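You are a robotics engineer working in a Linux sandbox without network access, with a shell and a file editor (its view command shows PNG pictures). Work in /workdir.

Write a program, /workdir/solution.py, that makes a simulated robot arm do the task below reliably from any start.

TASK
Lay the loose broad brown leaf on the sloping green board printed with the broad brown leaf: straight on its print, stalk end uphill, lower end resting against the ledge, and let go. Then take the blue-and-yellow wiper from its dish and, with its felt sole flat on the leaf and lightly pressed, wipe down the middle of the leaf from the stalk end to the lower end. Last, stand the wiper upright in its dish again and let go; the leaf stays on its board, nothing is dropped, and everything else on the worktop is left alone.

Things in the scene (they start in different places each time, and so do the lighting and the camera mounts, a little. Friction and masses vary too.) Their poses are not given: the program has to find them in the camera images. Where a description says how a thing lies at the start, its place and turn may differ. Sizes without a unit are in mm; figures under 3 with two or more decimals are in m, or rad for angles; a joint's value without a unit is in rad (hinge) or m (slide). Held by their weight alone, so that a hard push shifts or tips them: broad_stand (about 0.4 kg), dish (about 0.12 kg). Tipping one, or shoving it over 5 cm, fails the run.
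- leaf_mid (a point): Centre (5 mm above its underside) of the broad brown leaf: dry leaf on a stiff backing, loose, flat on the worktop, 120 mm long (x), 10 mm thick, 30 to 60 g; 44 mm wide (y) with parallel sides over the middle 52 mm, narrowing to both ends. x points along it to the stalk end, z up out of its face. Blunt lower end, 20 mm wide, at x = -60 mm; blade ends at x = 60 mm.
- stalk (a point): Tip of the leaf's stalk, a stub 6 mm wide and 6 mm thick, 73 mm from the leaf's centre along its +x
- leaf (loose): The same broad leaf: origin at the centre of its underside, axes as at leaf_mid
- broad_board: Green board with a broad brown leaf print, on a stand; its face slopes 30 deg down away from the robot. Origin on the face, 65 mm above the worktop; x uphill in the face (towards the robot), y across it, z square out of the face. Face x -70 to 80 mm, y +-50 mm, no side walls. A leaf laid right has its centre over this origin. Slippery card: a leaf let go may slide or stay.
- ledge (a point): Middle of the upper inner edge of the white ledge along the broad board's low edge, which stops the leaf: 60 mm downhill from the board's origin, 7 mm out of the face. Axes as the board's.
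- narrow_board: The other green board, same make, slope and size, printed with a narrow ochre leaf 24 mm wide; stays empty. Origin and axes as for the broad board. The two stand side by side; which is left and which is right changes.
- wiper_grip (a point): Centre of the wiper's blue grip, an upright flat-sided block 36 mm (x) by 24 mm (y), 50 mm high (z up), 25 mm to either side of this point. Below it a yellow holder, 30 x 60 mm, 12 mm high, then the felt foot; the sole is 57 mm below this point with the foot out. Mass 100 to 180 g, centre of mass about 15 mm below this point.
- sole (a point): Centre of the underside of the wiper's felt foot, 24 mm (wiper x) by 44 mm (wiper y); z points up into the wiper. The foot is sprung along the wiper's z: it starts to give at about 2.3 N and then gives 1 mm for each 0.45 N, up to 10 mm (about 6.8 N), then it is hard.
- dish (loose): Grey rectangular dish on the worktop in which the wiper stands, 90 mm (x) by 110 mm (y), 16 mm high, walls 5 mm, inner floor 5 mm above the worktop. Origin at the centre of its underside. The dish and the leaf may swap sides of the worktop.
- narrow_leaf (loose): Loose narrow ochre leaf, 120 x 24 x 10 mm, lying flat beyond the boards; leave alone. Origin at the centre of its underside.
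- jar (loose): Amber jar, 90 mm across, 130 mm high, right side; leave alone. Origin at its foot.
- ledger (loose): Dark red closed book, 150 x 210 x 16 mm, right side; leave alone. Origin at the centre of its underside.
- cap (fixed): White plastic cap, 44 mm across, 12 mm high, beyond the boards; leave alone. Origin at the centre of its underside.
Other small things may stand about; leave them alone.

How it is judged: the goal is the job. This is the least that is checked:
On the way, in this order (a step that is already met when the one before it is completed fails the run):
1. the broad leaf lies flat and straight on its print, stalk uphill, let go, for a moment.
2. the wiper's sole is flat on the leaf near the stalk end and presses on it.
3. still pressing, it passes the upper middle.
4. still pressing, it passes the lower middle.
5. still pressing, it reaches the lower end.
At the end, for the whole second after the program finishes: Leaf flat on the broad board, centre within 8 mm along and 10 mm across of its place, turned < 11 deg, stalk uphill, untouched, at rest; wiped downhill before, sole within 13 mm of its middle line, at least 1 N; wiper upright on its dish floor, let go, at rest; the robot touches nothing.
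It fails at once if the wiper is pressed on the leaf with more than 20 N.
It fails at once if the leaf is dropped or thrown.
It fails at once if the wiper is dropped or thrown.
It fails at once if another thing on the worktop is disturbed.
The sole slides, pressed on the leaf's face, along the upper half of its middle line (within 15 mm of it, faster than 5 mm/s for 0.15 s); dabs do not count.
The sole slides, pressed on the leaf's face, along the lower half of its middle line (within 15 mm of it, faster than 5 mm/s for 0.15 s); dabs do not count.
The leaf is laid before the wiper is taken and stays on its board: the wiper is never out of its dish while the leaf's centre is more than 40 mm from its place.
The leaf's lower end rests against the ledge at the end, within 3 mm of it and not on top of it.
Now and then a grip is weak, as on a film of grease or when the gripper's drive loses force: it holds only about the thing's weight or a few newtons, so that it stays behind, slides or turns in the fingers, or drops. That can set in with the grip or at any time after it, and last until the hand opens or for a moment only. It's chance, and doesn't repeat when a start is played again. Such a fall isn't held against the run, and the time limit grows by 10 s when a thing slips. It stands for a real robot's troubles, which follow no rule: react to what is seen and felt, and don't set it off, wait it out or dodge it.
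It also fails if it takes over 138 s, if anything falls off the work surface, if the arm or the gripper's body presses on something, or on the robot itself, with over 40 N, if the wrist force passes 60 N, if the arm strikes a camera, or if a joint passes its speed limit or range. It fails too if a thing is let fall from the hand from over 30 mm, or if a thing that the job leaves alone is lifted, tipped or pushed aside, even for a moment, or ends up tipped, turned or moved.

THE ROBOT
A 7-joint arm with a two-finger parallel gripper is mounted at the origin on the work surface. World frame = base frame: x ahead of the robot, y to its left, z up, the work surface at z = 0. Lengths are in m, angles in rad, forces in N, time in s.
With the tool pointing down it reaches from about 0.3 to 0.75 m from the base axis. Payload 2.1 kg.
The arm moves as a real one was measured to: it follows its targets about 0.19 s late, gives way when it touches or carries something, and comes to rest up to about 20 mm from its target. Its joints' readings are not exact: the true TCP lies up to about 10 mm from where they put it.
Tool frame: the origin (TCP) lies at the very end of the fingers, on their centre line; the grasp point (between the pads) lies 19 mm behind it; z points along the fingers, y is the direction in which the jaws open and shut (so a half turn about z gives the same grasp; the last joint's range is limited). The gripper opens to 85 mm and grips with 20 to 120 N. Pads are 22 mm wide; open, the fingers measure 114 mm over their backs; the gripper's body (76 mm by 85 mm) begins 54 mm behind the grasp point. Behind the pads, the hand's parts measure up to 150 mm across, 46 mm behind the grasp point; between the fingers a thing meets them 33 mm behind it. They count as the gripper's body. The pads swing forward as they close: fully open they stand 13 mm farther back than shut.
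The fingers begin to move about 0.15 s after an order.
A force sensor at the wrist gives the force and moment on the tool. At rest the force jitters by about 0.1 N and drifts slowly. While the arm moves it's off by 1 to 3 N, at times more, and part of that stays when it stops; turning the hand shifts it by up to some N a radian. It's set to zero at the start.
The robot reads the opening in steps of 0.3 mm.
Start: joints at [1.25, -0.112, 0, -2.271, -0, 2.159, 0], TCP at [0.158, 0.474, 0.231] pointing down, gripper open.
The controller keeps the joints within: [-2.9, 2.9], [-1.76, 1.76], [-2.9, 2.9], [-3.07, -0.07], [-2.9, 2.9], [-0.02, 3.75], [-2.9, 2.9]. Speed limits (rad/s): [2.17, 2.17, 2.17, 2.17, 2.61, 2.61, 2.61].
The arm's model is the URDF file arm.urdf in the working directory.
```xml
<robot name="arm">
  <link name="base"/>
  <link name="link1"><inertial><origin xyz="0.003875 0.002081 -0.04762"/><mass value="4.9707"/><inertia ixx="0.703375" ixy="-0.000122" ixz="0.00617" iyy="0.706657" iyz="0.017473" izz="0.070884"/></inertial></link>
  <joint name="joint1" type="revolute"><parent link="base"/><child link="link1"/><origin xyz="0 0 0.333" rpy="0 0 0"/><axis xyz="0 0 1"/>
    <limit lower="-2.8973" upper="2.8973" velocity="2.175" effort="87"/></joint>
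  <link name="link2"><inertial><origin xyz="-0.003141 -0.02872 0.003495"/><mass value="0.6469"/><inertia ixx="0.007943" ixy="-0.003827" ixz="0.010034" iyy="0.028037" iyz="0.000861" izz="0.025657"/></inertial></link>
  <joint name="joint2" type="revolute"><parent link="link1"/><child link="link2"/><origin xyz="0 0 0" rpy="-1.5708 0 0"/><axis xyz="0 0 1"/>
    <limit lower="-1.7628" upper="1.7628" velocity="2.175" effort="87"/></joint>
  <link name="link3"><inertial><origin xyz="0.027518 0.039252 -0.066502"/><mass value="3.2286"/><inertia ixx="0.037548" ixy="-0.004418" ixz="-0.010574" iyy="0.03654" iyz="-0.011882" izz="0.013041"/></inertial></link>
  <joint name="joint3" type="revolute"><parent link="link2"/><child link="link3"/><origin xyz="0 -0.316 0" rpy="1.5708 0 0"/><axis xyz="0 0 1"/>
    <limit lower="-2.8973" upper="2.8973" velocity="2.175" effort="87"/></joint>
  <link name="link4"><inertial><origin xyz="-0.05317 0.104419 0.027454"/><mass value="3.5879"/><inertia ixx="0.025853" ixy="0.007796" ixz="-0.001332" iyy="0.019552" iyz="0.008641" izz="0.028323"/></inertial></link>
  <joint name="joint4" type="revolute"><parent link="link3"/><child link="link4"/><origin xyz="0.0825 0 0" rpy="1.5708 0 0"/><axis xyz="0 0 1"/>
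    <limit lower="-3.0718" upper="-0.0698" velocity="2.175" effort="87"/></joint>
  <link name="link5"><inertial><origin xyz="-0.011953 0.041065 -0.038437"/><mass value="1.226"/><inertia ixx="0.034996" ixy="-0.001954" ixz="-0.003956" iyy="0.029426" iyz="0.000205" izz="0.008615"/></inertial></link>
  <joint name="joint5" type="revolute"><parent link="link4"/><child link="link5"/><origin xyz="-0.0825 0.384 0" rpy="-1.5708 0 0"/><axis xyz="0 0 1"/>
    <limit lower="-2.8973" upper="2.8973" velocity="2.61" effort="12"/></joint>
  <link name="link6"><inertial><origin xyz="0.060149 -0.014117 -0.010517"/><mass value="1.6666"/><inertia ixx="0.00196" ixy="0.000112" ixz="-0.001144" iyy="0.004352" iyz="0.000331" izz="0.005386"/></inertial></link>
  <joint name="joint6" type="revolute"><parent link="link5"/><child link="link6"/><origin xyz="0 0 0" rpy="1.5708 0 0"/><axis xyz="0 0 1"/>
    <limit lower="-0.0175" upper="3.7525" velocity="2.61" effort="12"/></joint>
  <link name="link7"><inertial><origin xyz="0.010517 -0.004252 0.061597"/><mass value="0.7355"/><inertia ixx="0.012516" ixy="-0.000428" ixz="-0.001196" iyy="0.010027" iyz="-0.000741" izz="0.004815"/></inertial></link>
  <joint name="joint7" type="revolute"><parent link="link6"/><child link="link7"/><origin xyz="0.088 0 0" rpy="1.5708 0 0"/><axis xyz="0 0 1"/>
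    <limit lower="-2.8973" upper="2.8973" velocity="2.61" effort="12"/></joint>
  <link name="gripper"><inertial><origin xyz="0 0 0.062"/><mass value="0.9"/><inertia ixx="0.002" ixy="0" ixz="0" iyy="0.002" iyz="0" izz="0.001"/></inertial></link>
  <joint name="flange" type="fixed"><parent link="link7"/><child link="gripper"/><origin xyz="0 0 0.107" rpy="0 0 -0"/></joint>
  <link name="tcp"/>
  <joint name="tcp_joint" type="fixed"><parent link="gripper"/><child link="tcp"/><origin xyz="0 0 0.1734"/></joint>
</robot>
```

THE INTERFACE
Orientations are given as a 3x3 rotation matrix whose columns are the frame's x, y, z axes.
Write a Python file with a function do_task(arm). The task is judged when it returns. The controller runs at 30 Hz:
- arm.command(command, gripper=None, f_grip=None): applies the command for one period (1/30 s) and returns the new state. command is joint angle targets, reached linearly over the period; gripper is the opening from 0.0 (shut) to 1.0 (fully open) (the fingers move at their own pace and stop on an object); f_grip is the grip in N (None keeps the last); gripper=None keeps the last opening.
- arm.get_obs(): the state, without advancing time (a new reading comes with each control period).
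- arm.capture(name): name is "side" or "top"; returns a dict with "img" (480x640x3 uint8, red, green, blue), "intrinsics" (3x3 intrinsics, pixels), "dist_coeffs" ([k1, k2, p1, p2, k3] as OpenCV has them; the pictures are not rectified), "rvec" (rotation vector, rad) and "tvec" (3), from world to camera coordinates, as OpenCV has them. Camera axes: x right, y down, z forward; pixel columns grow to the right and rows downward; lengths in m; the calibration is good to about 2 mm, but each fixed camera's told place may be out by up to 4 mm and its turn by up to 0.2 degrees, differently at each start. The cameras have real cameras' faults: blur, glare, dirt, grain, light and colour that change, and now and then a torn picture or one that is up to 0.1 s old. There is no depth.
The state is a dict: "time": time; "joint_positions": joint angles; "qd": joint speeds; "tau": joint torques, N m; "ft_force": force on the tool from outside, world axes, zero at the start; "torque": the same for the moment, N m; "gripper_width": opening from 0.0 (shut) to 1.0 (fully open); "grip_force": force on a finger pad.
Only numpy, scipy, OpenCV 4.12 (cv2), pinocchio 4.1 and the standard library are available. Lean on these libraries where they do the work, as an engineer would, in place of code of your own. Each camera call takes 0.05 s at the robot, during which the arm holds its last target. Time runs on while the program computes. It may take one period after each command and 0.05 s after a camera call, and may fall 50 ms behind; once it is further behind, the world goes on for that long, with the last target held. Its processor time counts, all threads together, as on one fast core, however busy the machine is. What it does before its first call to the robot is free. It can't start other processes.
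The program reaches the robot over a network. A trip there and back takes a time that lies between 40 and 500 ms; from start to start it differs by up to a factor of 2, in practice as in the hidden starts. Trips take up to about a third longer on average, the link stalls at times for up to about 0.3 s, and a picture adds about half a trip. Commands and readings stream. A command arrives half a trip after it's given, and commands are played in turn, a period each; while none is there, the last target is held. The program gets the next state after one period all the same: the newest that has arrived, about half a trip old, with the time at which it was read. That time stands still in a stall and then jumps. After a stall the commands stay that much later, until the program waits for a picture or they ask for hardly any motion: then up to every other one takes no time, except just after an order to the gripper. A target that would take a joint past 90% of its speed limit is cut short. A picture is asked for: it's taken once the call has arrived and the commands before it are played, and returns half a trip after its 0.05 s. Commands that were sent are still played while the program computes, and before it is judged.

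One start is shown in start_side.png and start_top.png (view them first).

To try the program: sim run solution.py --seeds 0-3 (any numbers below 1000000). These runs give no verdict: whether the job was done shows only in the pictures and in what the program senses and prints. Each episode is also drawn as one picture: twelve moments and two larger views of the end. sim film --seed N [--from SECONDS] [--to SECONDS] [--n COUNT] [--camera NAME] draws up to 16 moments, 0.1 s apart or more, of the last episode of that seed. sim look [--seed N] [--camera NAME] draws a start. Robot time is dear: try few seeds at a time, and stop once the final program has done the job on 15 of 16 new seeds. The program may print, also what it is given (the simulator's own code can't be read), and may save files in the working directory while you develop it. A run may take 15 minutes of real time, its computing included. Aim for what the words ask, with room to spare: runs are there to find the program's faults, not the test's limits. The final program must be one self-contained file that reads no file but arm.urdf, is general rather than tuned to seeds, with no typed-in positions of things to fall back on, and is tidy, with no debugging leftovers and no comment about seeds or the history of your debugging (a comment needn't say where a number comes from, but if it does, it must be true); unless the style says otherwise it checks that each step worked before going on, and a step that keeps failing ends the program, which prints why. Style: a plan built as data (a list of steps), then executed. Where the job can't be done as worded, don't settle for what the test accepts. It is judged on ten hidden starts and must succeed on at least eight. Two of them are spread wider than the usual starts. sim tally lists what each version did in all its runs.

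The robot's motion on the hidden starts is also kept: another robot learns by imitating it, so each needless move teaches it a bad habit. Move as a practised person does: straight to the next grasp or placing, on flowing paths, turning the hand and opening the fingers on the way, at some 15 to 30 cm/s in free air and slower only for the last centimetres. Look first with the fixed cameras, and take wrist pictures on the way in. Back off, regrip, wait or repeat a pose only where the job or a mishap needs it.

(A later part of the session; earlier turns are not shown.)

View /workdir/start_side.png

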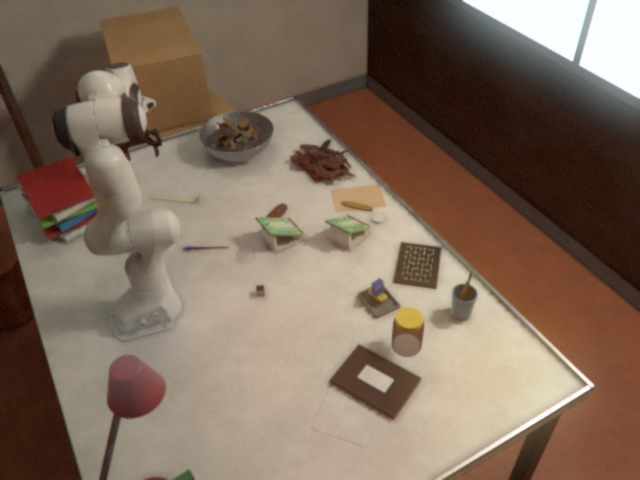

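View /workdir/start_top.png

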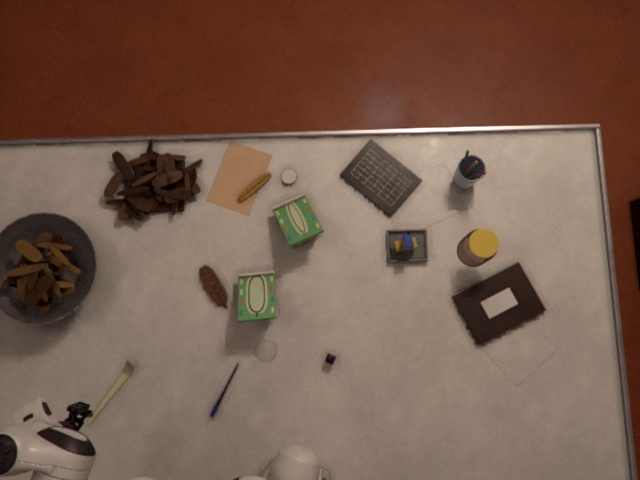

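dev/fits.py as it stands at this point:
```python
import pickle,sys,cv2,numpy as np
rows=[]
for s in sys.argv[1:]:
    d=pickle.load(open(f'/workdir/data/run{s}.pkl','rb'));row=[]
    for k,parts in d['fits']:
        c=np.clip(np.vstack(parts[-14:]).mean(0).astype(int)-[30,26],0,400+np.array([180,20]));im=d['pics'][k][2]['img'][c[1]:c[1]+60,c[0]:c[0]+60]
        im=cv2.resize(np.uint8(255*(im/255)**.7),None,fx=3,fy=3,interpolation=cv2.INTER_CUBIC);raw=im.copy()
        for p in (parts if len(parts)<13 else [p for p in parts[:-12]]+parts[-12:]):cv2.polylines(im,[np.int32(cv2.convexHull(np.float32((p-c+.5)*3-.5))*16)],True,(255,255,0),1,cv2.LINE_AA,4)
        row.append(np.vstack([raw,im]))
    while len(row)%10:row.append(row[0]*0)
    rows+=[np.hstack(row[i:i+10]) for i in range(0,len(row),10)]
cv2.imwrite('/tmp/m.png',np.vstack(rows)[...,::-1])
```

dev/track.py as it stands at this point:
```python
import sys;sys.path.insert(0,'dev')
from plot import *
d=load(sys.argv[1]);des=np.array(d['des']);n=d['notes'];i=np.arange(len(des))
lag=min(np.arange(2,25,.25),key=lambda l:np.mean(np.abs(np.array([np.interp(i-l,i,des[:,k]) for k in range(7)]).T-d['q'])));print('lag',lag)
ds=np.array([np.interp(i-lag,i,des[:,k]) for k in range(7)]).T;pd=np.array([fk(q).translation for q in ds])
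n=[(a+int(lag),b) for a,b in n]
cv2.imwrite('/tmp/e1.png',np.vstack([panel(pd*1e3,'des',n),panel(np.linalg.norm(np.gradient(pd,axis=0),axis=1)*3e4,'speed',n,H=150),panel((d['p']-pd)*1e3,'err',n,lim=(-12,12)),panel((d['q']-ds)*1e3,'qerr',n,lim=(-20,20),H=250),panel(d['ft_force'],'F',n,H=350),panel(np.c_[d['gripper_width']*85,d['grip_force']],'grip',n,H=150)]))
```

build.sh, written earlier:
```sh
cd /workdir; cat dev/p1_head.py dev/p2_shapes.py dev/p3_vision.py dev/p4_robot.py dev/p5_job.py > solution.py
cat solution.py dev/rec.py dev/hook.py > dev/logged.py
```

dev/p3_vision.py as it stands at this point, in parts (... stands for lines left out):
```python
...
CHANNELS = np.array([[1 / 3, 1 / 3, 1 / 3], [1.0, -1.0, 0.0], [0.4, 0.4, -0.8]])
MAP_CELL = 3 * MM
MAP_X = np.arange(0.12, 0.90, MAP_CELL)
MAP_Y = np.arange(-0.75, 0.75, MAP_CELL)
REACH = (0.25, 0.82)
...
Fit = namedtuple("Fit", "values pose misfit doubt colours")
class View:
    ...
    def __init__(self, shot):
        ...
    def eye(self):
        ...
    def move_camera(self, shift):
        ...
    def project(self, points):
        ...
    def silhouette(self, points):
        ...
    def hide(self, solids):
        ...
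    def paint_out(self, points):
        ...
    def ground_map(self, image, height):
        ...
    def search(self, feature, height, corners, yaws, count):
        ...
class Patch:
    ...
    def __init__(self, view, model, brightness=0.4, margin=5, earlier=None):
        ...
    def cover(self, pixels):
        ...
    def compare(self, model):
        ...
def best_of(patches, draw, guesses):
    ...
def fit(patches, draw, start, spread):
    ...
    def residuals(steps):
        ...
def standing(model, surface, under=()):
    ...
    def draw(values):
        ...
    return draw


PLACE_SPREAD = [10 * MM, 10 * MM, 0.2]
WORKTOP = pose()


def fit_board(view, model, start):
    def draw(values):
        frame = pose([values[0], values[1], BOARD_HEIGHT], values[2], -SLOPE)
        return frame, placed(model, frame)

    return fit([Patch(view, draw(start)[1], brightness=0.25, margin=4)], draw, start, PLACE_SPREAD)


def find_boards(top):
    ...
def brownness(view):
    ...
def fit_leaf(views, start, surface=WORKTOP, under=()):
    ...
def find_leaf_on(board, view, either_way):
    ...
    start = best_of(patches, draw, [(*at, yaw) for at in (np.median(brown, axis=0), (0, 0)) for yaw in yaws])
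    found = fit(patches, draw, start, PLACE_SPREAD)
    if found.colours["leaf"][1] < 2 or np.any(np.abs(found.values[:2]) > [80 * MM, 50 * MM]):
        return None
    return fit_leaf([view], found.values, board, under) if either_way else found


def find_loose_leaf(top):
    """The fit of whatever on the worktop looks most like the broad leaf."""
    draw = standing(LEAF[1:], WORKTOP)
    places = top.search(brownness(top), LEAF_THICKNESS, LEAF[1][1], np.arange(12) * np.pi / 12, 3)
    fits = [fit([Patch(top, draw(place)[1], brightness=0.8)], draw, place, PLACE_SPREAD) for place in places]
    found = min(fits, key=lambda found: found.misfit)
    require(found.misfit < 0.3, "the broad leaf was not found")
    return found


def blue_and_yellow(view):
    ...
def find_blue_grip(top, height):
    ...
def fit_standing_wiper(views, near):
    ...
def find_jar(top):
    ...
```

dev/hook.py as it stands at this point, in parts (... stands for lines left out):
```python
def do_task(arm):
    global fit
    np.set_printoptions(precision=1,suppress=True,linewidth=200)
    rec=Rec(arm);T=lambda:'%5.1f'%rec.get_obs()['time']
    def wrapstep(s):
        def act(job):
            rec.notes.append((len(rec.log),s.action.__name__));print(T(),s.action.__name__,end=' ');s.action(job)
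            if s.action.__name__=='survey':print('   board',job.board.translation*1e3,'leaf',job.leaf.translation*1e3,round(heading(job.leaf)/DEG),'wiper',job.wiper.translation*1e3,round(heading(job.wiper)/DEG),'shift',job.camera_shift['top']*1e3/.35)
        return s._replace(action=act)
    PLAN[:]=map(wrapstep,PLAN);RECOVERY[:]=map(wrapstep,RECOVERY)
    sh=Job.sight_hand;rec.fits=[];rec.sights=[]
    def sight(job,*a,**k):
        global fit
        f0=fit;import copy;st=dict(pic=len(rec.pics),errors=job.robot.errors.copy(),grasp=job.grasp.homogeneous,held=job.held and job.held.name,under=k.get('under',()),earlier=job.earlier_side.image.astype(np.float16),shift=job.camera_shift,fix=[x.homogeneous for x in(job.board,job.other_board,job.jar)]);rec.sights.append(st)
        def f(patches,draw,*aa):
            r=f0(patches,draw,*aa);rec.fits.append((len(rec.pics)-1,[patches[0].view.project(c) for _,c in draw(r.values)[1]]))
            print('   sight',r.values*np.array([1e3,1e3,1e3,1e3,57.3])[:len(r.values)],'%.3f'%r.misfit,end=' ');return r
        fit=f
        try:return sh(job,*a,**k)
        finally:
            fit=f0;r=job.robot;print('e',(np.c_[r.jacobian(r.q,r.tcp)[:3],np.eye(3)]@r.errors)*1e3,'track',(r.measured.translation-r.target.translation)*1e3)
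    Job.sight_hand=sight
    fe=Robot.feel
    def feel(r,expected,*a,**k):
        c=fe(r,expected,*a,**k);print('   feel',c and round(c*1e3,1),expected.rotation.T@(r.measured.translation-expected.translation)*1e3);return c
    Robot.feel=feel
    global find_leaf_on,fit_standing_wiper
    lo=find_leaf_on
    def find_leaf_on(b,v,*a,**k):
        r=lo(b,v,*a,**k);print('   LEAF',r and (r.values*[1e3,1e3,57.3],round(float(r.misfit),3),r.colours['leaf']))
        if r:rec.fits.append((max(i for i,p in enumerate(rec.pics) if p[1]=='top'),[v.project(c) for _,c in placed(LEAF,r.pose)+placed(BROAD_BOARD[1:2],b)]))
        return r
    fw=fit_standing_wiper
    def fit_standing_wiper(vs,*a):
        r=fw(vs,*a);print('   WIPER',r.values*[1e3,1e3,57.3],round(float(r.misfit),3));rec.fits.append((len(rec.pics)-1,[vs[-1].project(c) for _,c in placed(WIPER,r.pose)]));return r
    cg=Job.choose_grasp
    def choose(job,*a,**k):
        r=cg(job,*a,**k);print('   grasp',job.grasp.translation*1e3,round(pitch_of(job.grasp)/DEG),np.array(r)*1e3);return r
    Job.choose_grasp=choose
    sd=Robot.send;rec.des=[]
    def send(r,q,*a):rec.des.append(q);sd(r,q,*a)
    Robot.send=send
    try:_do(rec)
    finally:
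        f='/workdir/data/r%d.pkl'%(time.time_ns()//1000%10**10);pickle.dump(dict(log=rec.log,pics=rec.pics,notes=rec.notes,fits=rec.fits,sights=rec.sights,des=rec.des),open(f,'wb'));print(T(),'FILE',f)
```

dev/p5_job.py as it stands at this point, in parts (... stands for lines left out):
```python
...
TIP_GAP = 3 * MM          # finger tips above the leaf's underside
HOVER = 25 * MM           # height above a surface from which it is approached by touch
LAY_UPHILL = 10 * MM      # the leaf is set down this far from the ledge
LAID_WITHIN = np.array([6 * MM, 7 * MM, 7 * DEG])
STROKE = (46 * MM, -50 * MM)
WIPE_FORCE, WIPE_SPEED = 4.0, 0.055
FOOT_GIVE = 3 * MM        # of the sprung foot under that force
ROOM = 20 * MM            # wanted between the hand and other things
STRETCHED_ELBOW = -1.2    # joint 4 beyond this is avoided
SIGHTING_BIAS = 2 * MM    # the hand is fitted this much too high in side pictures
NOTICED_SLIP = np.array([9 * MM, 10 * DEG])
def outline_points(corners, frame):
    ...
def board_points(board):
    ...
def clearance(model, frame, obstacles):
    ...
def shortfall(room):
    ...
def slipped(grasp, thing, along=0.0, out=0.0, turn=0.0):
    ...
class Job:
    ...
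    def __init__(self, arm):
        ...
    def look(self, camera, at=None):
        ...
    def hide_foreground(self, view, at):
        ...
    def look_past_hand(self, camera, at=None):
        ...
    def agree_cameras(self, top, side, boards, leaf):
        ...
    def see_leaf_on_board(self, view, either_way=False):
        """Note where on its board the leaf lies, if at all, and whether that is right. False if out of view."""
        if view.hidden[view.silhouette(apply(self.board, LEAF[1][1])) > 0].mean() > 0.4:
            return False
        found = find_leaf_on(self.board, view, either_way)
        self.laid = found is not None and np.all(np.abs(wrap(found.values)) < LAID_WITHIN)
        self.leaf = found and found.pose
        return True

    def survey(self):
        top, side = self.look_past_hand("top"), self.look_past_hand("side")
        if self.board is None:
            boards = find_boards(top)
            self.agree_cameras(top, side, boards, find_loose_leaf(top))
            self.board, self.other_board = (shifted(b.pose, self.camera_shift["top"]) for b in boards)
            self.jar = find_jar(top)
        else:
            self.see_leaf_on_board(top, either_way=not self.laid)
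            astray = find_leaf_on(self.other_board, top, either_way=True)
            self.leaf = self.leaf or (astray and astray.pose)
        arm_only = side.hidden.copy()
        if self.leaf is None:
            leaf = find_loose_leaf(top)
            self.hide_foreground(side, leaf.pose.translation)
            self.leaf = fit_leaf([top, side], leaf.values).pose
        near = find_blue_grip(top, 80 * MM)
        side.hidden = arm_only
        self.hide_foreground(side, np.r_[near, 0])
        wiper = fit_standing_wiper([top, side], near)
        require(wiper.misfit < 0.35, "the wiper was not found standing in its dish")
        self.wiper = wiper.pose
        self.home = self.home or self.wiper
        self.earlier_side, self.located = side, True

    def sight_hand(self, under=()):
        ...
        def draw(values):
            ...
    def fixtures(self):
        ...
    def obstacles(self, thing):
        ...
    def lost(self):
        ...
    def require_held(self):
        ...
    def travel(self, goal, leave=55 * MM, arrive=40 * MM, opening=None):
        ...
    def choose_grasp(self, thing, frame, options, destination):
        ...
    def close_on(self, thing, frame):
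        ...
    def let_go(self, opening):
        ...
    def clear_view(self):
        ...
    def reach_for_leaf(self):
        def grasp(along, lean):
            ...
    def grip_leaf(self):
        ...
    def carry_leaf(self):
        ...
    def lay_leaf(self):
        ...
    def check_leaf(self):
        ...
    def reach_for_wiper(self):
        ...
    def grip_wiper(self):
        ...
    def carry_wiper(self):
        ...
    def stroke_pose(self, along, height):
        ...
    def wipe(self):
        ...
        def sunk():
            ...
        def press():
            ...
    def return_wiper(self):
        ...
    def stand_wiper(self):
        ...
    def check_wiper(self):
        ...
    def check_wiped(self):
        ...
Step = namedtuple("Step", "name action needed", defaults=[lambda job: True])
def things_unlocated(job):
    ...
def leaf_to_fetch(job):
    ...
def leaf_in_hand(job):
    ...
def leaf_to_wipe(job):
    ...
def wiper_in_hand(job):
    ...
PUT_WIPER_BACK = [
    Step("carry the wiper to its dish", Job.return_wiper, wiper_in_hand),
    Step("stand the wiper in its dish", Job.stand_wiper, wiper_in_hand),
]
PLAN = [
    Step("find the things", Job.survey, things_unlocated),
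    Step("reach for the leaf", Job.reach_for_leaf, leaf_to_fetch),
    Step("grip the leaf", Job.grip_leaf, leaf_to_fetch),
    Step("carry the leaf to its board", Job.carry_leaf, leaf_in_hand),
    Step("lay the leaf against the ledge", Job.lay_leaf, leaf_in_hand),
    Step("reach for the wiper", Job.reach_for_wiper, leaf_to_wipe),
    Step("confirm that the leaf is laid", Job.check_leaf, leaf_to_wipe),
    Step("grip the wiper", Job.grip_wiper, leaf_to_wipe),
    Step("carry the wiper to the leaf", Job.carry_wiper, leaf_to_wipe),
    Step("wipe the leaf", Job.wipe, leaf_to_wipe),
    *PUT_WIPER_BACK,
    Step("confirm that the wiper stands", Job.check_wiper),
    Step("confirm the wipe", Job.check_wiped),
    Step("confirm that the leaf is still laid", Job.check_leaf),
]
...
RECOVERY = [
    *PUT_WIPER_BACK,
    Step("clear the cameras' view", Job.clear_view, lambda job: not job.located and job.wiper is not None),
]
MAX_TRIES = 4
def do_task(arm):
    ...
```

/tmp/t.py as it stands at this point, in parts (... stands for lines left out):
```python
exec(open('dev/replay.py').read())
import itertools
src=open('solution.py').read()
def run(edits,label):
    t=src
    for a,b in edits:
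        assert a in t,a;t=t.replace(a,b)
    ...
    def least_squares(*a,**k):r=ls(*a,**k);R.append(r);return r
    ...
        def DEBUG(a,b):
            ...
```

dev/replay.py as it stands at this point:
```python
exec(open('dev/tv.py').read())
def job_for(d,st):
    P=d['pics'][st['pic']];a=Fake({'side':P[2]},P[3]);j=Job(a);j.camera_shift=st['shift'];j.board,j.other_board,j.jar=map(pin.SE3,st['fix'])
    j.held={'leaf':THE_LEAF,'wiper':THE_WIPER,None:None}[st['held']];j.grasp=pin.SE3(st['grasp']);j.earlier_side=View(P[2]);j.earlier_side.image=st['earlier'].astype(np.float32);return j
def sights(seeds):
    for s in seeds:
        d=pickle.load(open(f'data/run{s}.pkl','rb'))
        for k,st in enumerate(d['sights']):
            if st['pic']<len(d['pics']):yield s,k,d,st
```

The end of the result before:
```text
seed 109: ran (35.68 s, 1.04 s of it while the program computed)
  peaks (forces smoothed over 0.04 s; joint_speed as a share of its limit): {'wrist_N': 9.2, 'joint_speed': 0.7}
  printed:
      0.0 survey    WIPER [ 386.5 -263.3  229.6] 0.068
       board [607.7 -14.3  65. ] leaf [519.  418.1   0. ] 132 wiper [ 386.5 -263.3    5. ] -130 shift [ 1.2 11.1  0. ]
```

```bash
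cd /workdir; cat /tmp/out.txt; python3 dev/fits.py 109 112 116 118
```

View /tmp/m.png

```text
seed 109: ran (35.68 s, 1.04 s of it while the program computed)
  peaks (forces smoothed over 0.04 s; joint_speed as a share of its limit): {'wrist_N': 9.2, 'joint_speed': 0.7}
  printed:
      0.0 survey    WIPER [ 386.5 -263.3  229.6] 0.068
       board [607.7 -14.3  65. ] leaf [519.  418.1   0. ] 132 wiper [ 386.5 -263.3    5. ] -130 shift [ 1.2 11.1  0. ]
      1.7 reach_for_leaf    grasp [0.  0.  0.9] 0 76.0
       sight [ 3.3 -4.7] 0.111 e [-5.   0.6 -6. ] track [ 0.6 -2.7  0.8]
      4.6 grip_leaf    feel -0.0 [-1.3  0.3 -0. ]
      7.7 carry_leaf    sight [ 0.6 -0.4  3.1] 0.079    sight [ 1.1  0.9  1.   5.2 -1.2] 0.073 e [-4.2  1.7 -5.7] track [-1.  -0.9  1.9]
     10.8 lay_leaf    feel 2.5 [-0.2  1.   2.5]
     14.7 reach_for_wiper    grasp [-7.7  0.  43.6] 24 56.0
     17.0 check_leaf    LEAF (array([ 0.5,  1. , -0.2]), 0.145, array([16.5, 26.8, 25.2]))
     17.7 grip_wiper  19.4 carry_wiper    sight [ 0.2 -2.4  3.7] 0.082    sight [ 0.5 -0.9  2.2  4.9 -1.5] 0.074 e [-5.8  1.  -7.1] track [-0.7  0.6 -0.2]
     22.4 wipe    feel 3.6 [-1.8  0.5  3.2]
     26.0 return_wiper    sight [ 0.9  3.1 -2.1] 0.109    sight [ 0.2  3.2  0.4 -5.5 -5. ] 0.108 e [-3.1  3.6 -6.3] track [-0.7 -0.  -0.3]
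     29.1 stand_wiper    feel -1.4 [-0.3  0.4 -1.6]
     32.7 check_wiper    WIPER [ 386.7 -260.4  234.2] 0.093
     33.5 check_wiped  33.5 check_leaf    LEAF (array([ 3.6,  0.8, -0.1]), 0.152, array([12.3, 23.3, 21.4]))
    The leaf is laid and wiped, and the wiper is back in its dish.
     34.2 FILE /workdir/data/r7409302037.pkl
seed 112: ran (37.57 s, 1.02 s of it while the program computed)
  peaks (forces smoothed over 0.04 s; joint_speed as a share of its limit): {'wrist_N': 9.95, 'joint_speed': 0.69}
  printed:
      0.0 survey    WIPER [ 537.1 -297.8  162.7] 0.084
       board [486.4 131.8  65. ] leaf [585.6 237.5   0. ] -83 wiper [ 537.1 -297.8    5. ] 163 shift [  2.6 -11.4   0. ]
      1.8 reach_for_leaf    grasp [0.  0.  0.9] 0 76.0
       sight [ 4.4 -2.1] 0.082 e [-4.   2.8 -5.1] track [ 0.7 -2.8  0.8]
      5.2 grip_leaf    feel 0.6 [1.3 0.8 0.6]
      8.3 carry_leaf    sight [2.3 0.3 4. ] 0.094    sight [2.  2.5 6.3 5.4 2. ] 0.090 e [-3.9  4.3 -4.8] track [ 0.3 -2.   1.2]
     11.8 lay_leaf    feel -1.4 [-0.8  2.6 -1.4]
     15.6 reach_for_wiper    grasp [ 0.  0. 42.] 0 56.0
     18.0 check_leaf    LEAF (array([-3.7, -0.5,  0.6]), 0.226, array([40.2, 24.3, 21.6]))
     18.8 grip_wiper  20.6 carry_wiper    sight [0.5 0.9 1.5] 0.056    sight [ 0.6  1.   1.1  0.5 -0.7] 0.056 e [-3.7  4.9 -4.2] track [-0.  -0.8  0.4]
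     23.9 wipe    feel 1.6 [-1.5  2.6  1.6]
     27.6 return_wiper    sight [ 2.3  1.6 -2. ] 0.057    sight [ 2.3  1.6 -2.7  1.  -1.5] 0.057 e [-2.5  8.  -4.2] track [-1.3 -1.   0.1]
     31.0 stand_wiper    feel 0.5 [-0.  -0.8  0.5]
     34.6 check_wiper    WIPER [ 536.4 -294.5  162.3] 0.144
     35.4 check_wiped  35.4 check_leaf    LEAF (array([-1.7, -0.1,  0. ]), 0.212, array([38.2, 23.2, 21.9]))
    The leaf is laid and wiped, and the wiper is back in its dish.
     36.1 FILE /workdir/data/r7410901749.pkl
seed 118: ran (32.76 s, 1.0 s of it while the program computed)
  peaks (forces smoothed over 0.04 s; joint_speed as a share of its limit): {'wrist_N': 7.18, 'joint_speed': 0.58}
  printed:
      0.0 survey    WIPER [456.6 191.6 204. ] 0.116
       board [506.7   7.7  65. ] leaf [ 458.3 -439.2    0. ] 96 wiper [456.6 191.6   5. ] -156 shift [10.  -1.6  0. ]
      1.3 reach_for_leaf    grasp [0.  0.  0.9] 0 76.0
       sight [6.2 1.3] 0.074 e [-1.5  6.2 -3.4] track [-0.8  0.3  0.8]
      6.0 grip_leaf    feel 1.9 [ 0.7 -0.6  1.9]
      8.9 carry_leaf    sight [-1.3 -0.9  2.4] 0.065    sight [-1.4 -0.   2.   1.8 -0.2] 0.065 e [-2.1  5.8 -5.7] track [-0.1 -0.5  1. ]
     12.0 lay_leaf    feel -1.0 [ 0.2  2.8 -1. ]
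     15.0 reach_for_wiper    grasp [ 0.  0. 42.] 0 56.0
     16.6 check_leaf    LEAF (array([ 0.6,  2.1, -0.1]), 0.145, array([16.6, 14. , 10.1]))
     17.1 grip_wiper  18.6 carry_wiper    sight [ 0.2  0.2 -3.5] 0.054    sight [ 0.2 -0.6 -1.  -2.2  3.6] 0.053 e [-2.1  6.  -5.6] track [-0.3 -2.1  0.8]
     21.0 wipe    feel -0.2 [-0.6  2.8 -0.2]
     24.5 return_wiper    sight [-1.6 -1.6  0.7] 0.054    sight [-1.5 -1.4 -0.   2.  -0. ] 0.054 e [-2.6  4.1 -6.6] track [-0.  -0.6  0.3]
     27.1 stand_wiper    feel -1.7 [-0.4  2.1 -1.7]
     30.4 check_wiper    WIPER [458.6 186.9 200.1] 0.13
     30.9 check_wiped  30.9 check_leaf    LEAF (array([ 0.6,  2. , -0.8]), 0.16, array([20. ,  9.3,  0.4]))
    The leaf is laid and wiped, and the wiper is back in its dish.
     31.3 FILE /workdir/data/r7408351115.pkl
seed 116: ran (33.72 s, 1.05 s of it while the program computed)
  peaks (forces smoothed over 0.04 s; joint_speed as a share of its limit): {'wrist_N': 6.75, 'joint_speed': 0.46}
  printed:
      0.0 survey    WIPER [387.4 296.3 224.2] 0.087
       board [457.5 -17.4  65. ] leaf [ 590.1 -321.     0. ] 123 wiper [387.4 296.3   5. ] -136 shift [ 8.7 -1.7  0. ]
      1.4 reach_for_leaf    grasp [0.  0.  0.9] 0 76.0
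       sight [ 8.6 -1.4] 0.084 e [-4.8  7.2 -4.4] track [-0.6 -0.2  1.4]
      6.2 grip_leaf    feel 1.0 [ 0.3 -0.5  1. ]
      8.9 carry_leaf    sight [ 0.2 -0.9  1.9] 0.090    sight [ 0.6  1.  -0.8  7.5 -0.6] 0.079 e [-6.2  6.8 -5.1] track [ 0.2 -0.2  0.9]
     11.8 lay_leaf    feel 1.9 [-0.2 -1.3  1.9]
     14.8 reach_for_wiper    grasp [ 0.  0. 42.] 0 56.0
     16.8 check_leaf    LEAF (array([-3.2,  1.1, -0.3]), 0.255, array([32.9,  8.3, -5.6]))
     17.4 grip_wiper  18.9 carry_wiper    sight [ 0.5  1.1 -3. ] 0.057    sight [ 0.4  1.1 -2.  -0.1  0.7] 0.057 e [-5.8  7.4 -4.5] track [ 0.1 -0.7  0.6]
     21.7 wipe    feel 1.8 [-0.9 -1.8  1.8]
     25.2 return_wiper    sight [-2.7 -2.2  0.2] 0.105    sight [-2.5 -2.  -2.3  2.1 -3.5] 0.104 e [-6.5  4.5 -6.2] track [ 0.1 -1.   0.2]
     27.9 stand_wiper    feel -1.6 [ 0.1  2.8 -1.6]
     31.2 check_wiper    WIPER [390.6 294.6 225.7] 0.154
     31.7 check_wiped  31.7 check_leaf    LEAF (array([-2.7,  1.1, -0.4]), 0.244, array([32.6,  7.8, -6.4]))
    The leaf is laid and wiped, and the wiper is back in its dish.
     32.3 FILE /workdir/data/r7406831664.pkl
seed 109 drawn, picture: /workdir/pics/film_23_109.png
seed 112 drawn, picture: /workdir/pics/film_23_112.png
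seed 116 drawn, picture: /workdir/pics/film_23_116.png
seed 118 drawn, picture: /workdir/pics/film_23_118.png
4 run
```

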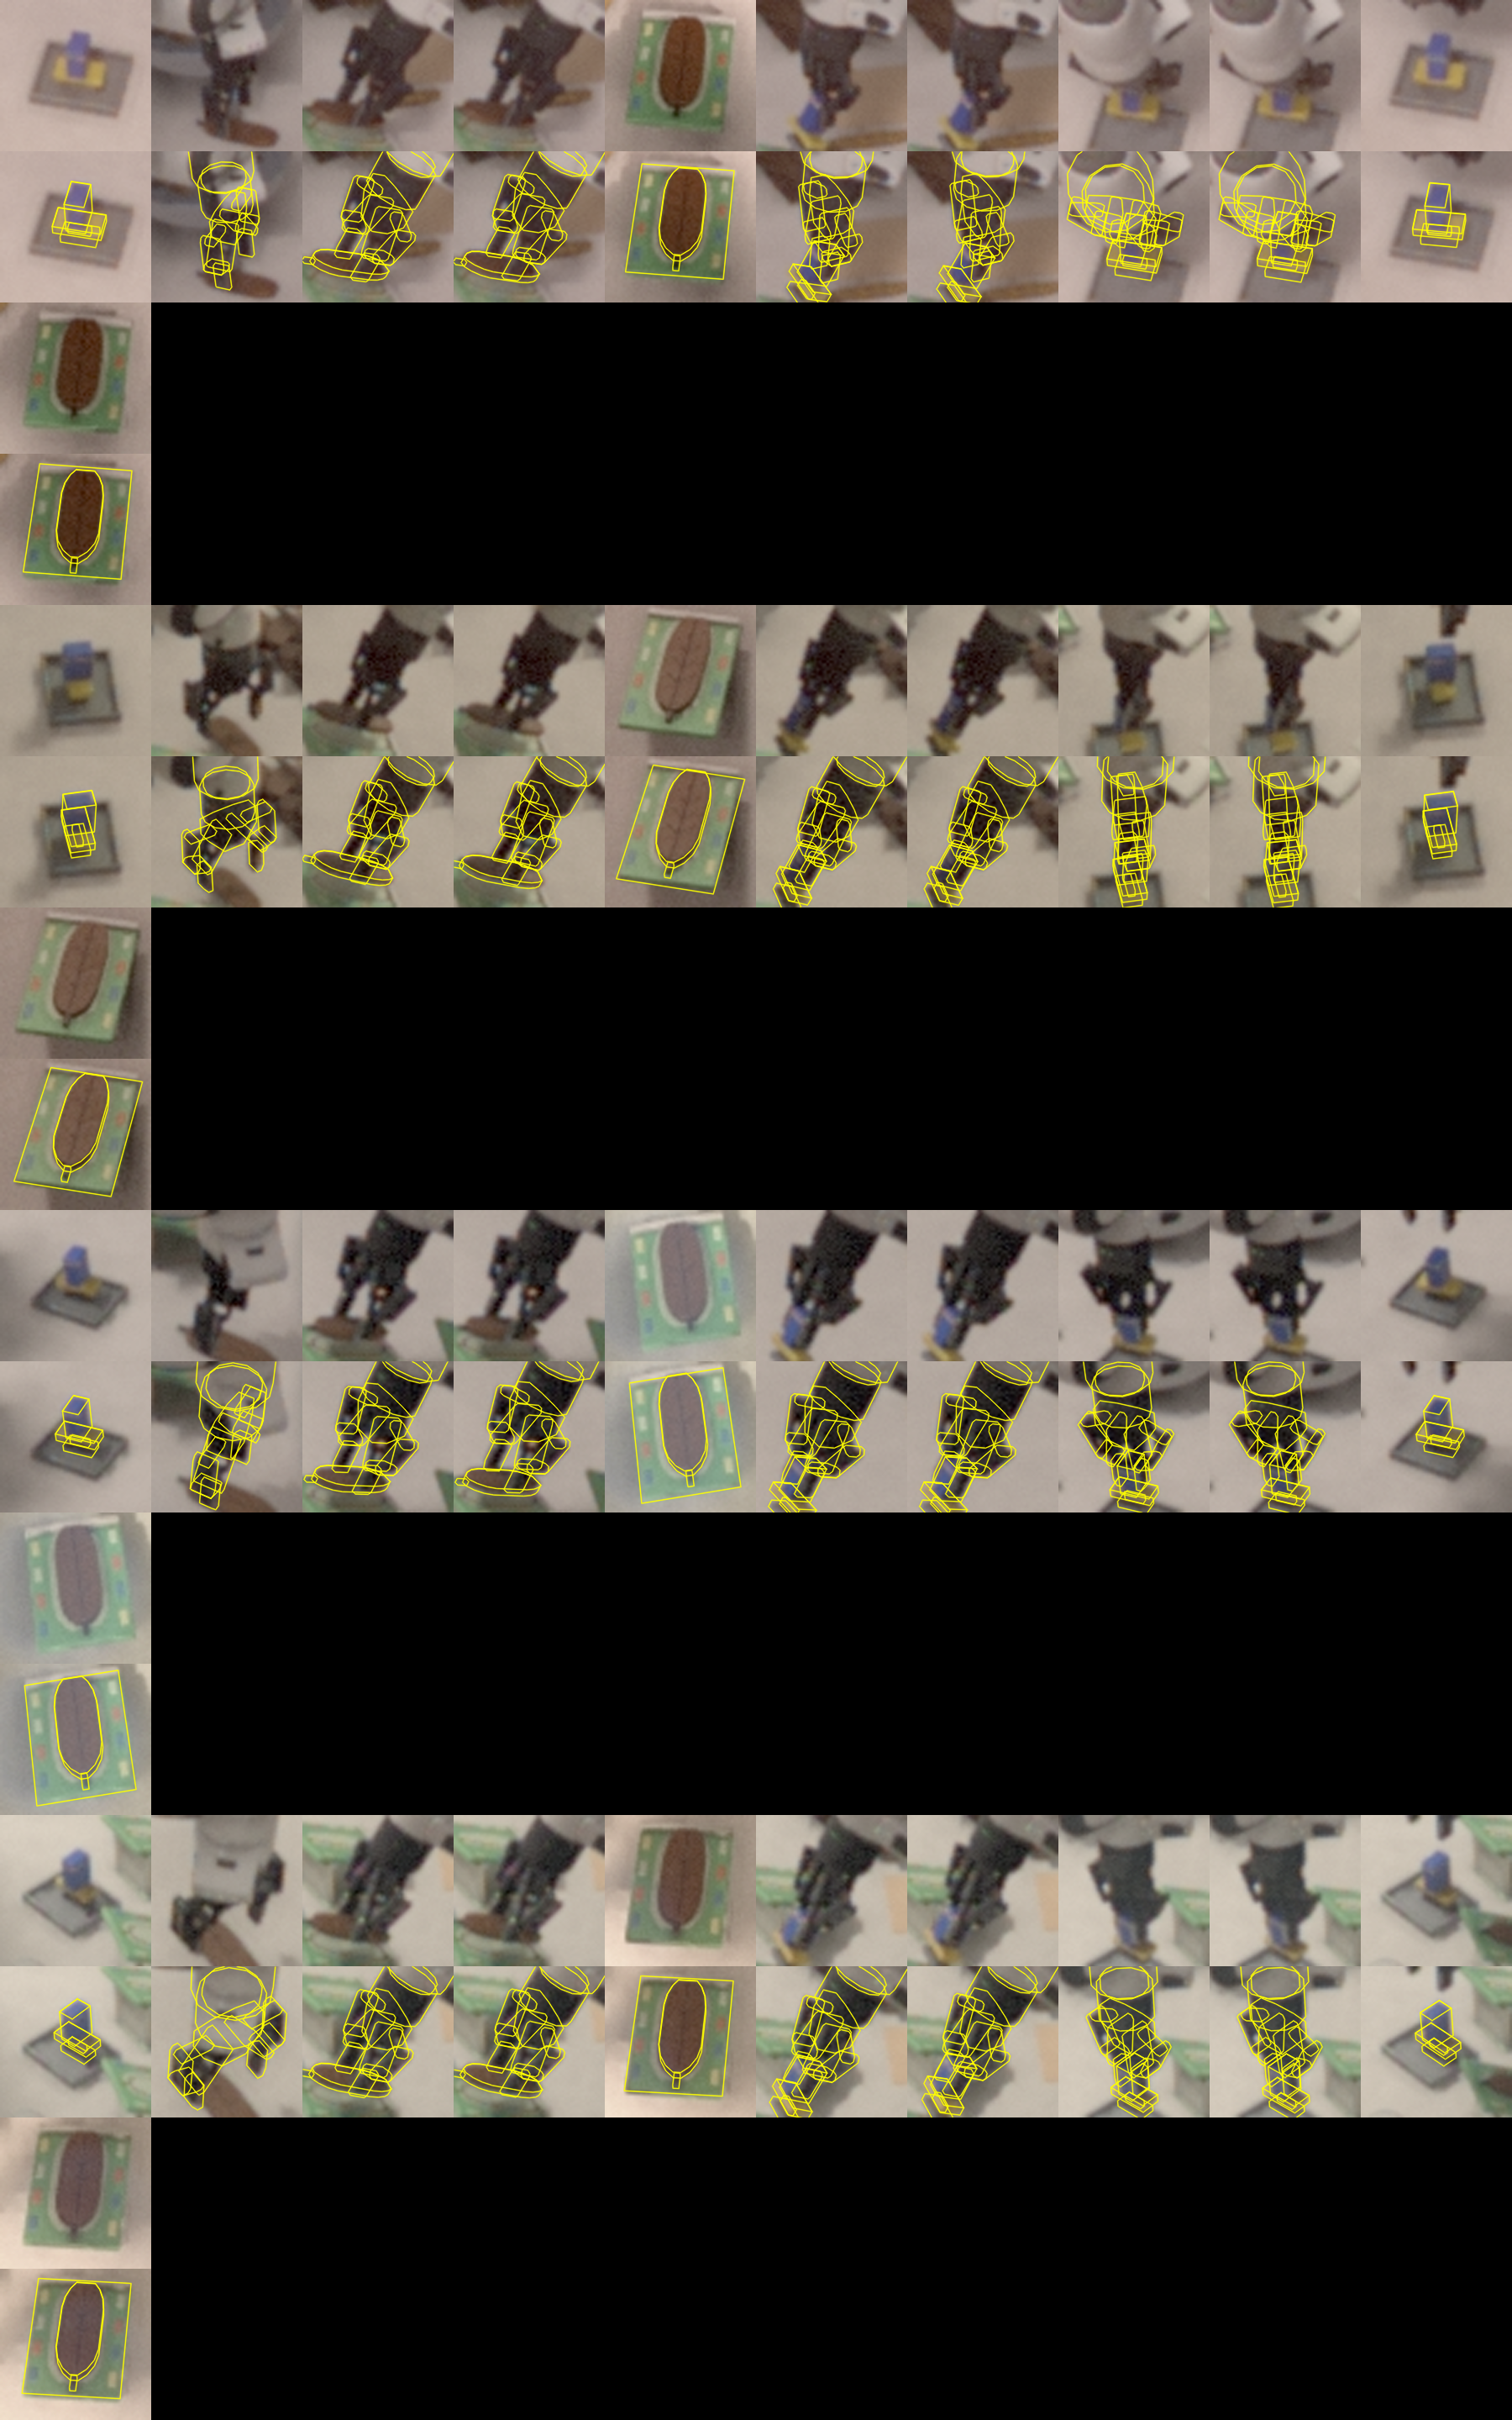

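```bash
cd /workdir; python3 - <<'E'
def rep(s,a,b):
    assert a in s,a
    return s.replace(a,b)
p='dev/p3_vision.py';s=open(p).read()
s=rep(s,'''def fit_board(view, model, start):
    def draw(values):
        frame = pose([values[0], values[1], BOARD_HEIGHT], values[2], -SLOPE)
''','''def board_pose(x, y, yaw):
    return pose([x, y, BOARD_HEIGHT], yaw, -SLOPE)


def fit_board(view, model, start):
    def draw(values):
        frame = board_pose(*values)
''')
a=s.index("def find_leaf_on");b=s.index("def find_loose_leaf")
s=s[:a]+'''def find_leaf_on(view, model, board, either_way):
    """Returns the board's pose, fitted afresh, and the pose of the leaf on it or None if it is empty."""
    def draw(values):
        frame = board_pose(*values[:3])
        return standing(LEAF, frame, placed(model, frame))(values[3:])

    spots = MM * np.array(list(product(range(-70, 96, 3), range(-66, 67, 3), [10])), float)
    columns, rows = np.round(view.project(apply(board, spots))).astype(int).T
    red = np.where(view.hidden, -np.inf, cv2.blur(view.image[..., 1], (3, 3)))[rows, columns]
    reddest = np.median(spots[np.argsort(-red)[:400], :2], axis=0)
    known = [*board.translation[:2], heading(board)]
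    patches = [Patch(view, placed(model, board), brightness=0.25, margin=4)]
    guesses = [(*known, *at, yaw) for at in (reddest, (0, 0)) for yaw in np.arange(-4, 4) * np.pi / 8]
    found = fit(patches, draw, best_of(patches, draw, guesses), [4 * MM, 4 * MM, 0.05] + PLACE_SPREAD)
    empty = fit_board(view, model, known)
    if found.misfit > 0.7 * empty.misfit:
        return board, None
    board = board_pose(*found.values[:3])
    if either_way:
        found = fit_leaf([view], found.values[3:], board, placed(model, board))
    return board, found.pose


'''+s[b:]
open(p,'w').write(s)
p='dev/p5_job.py';s=open(p).read()
s=rep(s,'''        found = find_leaf_on(self.board, view, either_way)
        self.laid = found is not None and np.all(np.abs(wrap(found.values)) < LAID_WITHIN)
        self.leaf = found and found.pose
''','''        self.board, self.leaf = find_leaf_on(view, BROAD_BOARD, self.board, either_way)
        self.laid = False
        if self.leaf is not None:
            off = self.board.inverse() * self.leaf
            self.laid = np.all(np.abs([*off.translation[:2], heading(off)]) < LAID_WITHIN)
''')
s=rep(s,'''            astray = find_leaf_on(self.other_board, top, either_way=True)
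            self.leaf = self.leaf or (astray and astray.pose)
''','''            self.leaf = self.leaf or find_leaf_on(top, NARROW_BOARD, self.other_board, either_way=True)[1]
''')
open(p,'w').write(s)
p='dev/hook.py';s=open(p).read()
a=s.index("    def find_leaf_on");b=s.index("    fw=")
s=s[:a]+'''    def find_leaf_on(v,m,b,*a,**k):
        B,L=lo(v,m,b,*a,**k);print('   LEAF',L and np.r_[(B.inverse()*L).translation[:2]*1e3,heading(B.inverse()*L)*57.3],'board moved',np.r_[(B.translation-b.translation)[:2]*1e3,wrap(heading(B)-heading(b))*57.3])
        if L:rec.fits.append((max(i for i,p in enumerate(rec.pics) if p[1]==('top' if v.eye[1]>-.6 else 'side')),[v.project(c) for _,c in placed(LEAF,L)+placed(BROAD_BOARD[1:2],B)]))
        return B,L
'''+s[b:]
s=s.replace("rec.fits.append((len(rec.pics)-1,[patches","len(r.values)!=3 and rec.fits.append((len(rec.pics)-1,[patches")
open(p,'w').write(s)
E
sh dev/build.sh; cat > /tmp/t.py <<'E'
exec(open('dev/replay.py').read())
f0=fit;R=[]
def fit(*a):r=f0(*a);R.append(r.misfit);return r
for s in (3,4,5,6,109,112,116,118):
    d=pickle.load(open(f'data/run{s}.pkl','rb'));st=d['sights'][0];n=[i for i,t in d['notes'] if t=='check_leaf'][0]
    for k,(i,cam,sh,o) in enumerate(d['pics']):
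        if k<2 or (i>=n and cam=='top') or k==len(d['pics'])-2 or (s==5 and i>=n and k<7):
            j=job_for(d,st);j.robot.arm.p[cam]=sh;j.robot.arm.o=o;j.robot.errors=d['sights'][-1]['errors'];v=j.look_past_hand(cam,j.board.translation);b=j.board;R.clear();t=time.process_time()
            ok=j.see_leaf_on_board(v);B,L=j.board,j.leaf
            print(s,k,cam,ok,ok and ('%.2f %.2f'%(R[0],R[0]/R[1]),L and np.r_[(B.inverse()*L).translation[:2]*1e3,heading(B.inverse()*L)*57.3],np.r_[(B.translation-b.translation)[:2]*1e3,wrap(heading(B)-heading(b))*57.3]),'%.2f'%(time.process_time()-t),end=' ')
            R.clear();print('narrow',find_leaf_on(v,NARROW_BOARD,j.other_board,False)[1] is None,'%.2f'%(R[0]/R[1]))
E
OMP_NUM_THREADS=1 python3 /tmp/t.py; python3 dev/track.py data/run109.pkl
```

View /tmp/e1.png

```text
3 0 top True ('0.10 1.45', None, array([0., 0., 0.])) 0.11 narrow True 1.60
3 1 side True ('0.20 0.95', None, array([0., 0., 0.])) 0.08 narrow True 0.94
3 4 top True ('0.04 0.29', array([ 0.1,  3.7, -0. ]), array([ 2. , -0.7,  0.2])) 0.08 narrow True 1.79
3 8 side False False 0.00 narrow True 1.01
3 9 top True ('0.05 0.29', array([0.5, 4.1, 0.5]), array([ 0.7, -0.8, -0.1])) 0.08 narrow True 1.62
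4 0 top True ('0.16 1.19', None, array([0., 0., 0.])) 0.07 narrow True 1.33
4 1 side True ('0.35 0.98', None, array([0., 0., 0.])) 0.06 narrow True 0.87
4 4 top True ('0.07 0.39', array([-0.3,  2.2,  0.6]), array([ 2. , -0.2,  0.4])) 0.09 narrow True 1.34
4 8 side True ('0.27 0.84', None, array([0., 0., 0.])) 0.07 narrow True 0.99
4 9 top True ('0.06 0.38', array([-0.4,  2.1,  0.7]), array([ 1.2, -0.2,  0.3])) 0.07 narrow True 1.34
5 0 top True ('0.10 1.23', None, array([0., 0., 0.])) 0.08 narrow True 1.55
5 1 side True ('0.18 0.97', None, array([0., 0., 0.])) 0.07 narrow False 0.45
5 4 top False False 0.00 narrow True 1.52
5 5 side True ('0.12 0.73', None, array([0., 0., 0.])) 0.08 narrow True 0.99
5 6 side True ('0.22 0.63', array([-14.3, -28. , -98.6]), array([ 2.2, -2.3,  0.6])) 0.10 narrow True 0.98
5 8 side True ('0.11 0.71', None, array([0., 0., 0.])) 0.08 narrow True 0.96
5 9 top False False 0.00 narrow True 1.44
6 0 top True ('0.13 1.10', None, array([0., 0., 0.])) 0.10 narrow True 1.27
6 1 side True ('0.34 0.69', array([  5.9, -71.5,  38.7]), array([ 2.5, -0.2, -0.1])) 0.09 narrow True 0.93
6 4 top True ('0.07 0.47', array([-0.4,  2.7, -0.7]), array([-0.1, -0.2, -0.1])) 0.07 narrow True 1.30
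6 8 side True ('0.43 0.95', None, array([0., 0., 0.])) 0.06 narrow True 0.93
6 9 top True ('0.07 0.49', array([-0.7,  2.4, -0.7]), array([-0.3, -0.1, -0.3])) 0.08 narrow True 1.30
109 0 top True ('0.12 1.28', None, array([0., 0., 0.])) 0.07 narrow True 0.84
109 1 side True ('0.38 0.96', None, array([0., 0., 0.])) 0.05 narrow True 0.94
109 4 top True ('0.05 0.29', array([-0.4,  1.3,  1.4]), array([-0.3, -0.1, -0.7])) 0.07 narrow True 1.52
109 7 side True ('0.32 0.85', None, array([0., 0., 0.])) 0.08 narrow False nan
109 8 top True ('0.06 0.34', array([-0.7,  0.8,  0.7]), array([-2.8,  0. , -0.4])) 0.08 narrow True 1.60
112 0 top True ('0.15 1.20', None, array([0., 0., 0.])) 0.07 narrow True 2.09
112 1 side True ('0.25 0.87', None, array([0., 0., 0.])) 0.08 narrow True 0.99
112 4 top True ('0.07 0.46', array([ 0.2,  2.8, -0.8]), array([5. , 1.5, 2.2])) 0.10 narrow True 2.09
112 7 side True ('0.15 0.76', None, array([0., 0., 0.])) 0.09 narrow True 1.14
112 8 top True ('0.07 0.46', array([-0.2,  2.7, -0.8]), array([3.1, 1.5, 1.7])) 0.09 narrow True 2.03
116 0 top True ('0.12 1.18', None, array([0., 0., 0.])) 0.07 narrow True 1.47
116 1 side True ('0.18 0.95', None, array([0., 0., 0.])) 0.07 narrow True 1.12
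116 4 top True ('0.09 0.56', array([-0. ,  1.1,  0.3]), array([ 3.5, -0.2, -0.1])) 0.09 narrow True 1.60
116 7 side True ('0.14 0.58', array([-4. , -4.4,  0.8]), array([ 0.9, -1.3, -0.6])) 0.09 narrow True 0.96
116 8 top True ('0.08 0.56', array([-0.2,  0.7,  0.3]), array([ 2.8, -0.4, -0.5])) 0.08 narrow True 1.48
118 0 top True ('0.13 1.14', None, array([0., 0., 0.])) 0.10 narrow True 1.51
118 1 side True ('0.36 0.95', None, array([0., 0., 0.])) 0.07 narrow True 0.98
118 4 top True ('0.07 0.47', array([-0.9,  2.6,  1.8]), array([-0.5, -0.2, -0.1])) 0.06 narrow True 1.21
118 7 side True ('0.34 0.89', None, array([0., 0., 0.])) 0.05 narrow True 0.99
118 8 top True ('0.09 0.63', array([ 7.9,  3.3, -1.2]), array([-0.2, -0.2, -0.1])) 0.06 narrow True 1.22
lag 15.25
/tmp/t.py:11: RuntimeWarning: invalid value encountered in scalar divide
  R.clear();print('narrow',find_leaf_on(v,NARROW_BOARD,j.other_board,False)[1] is None,'%.2f'%(R[0]/R[1]))
```

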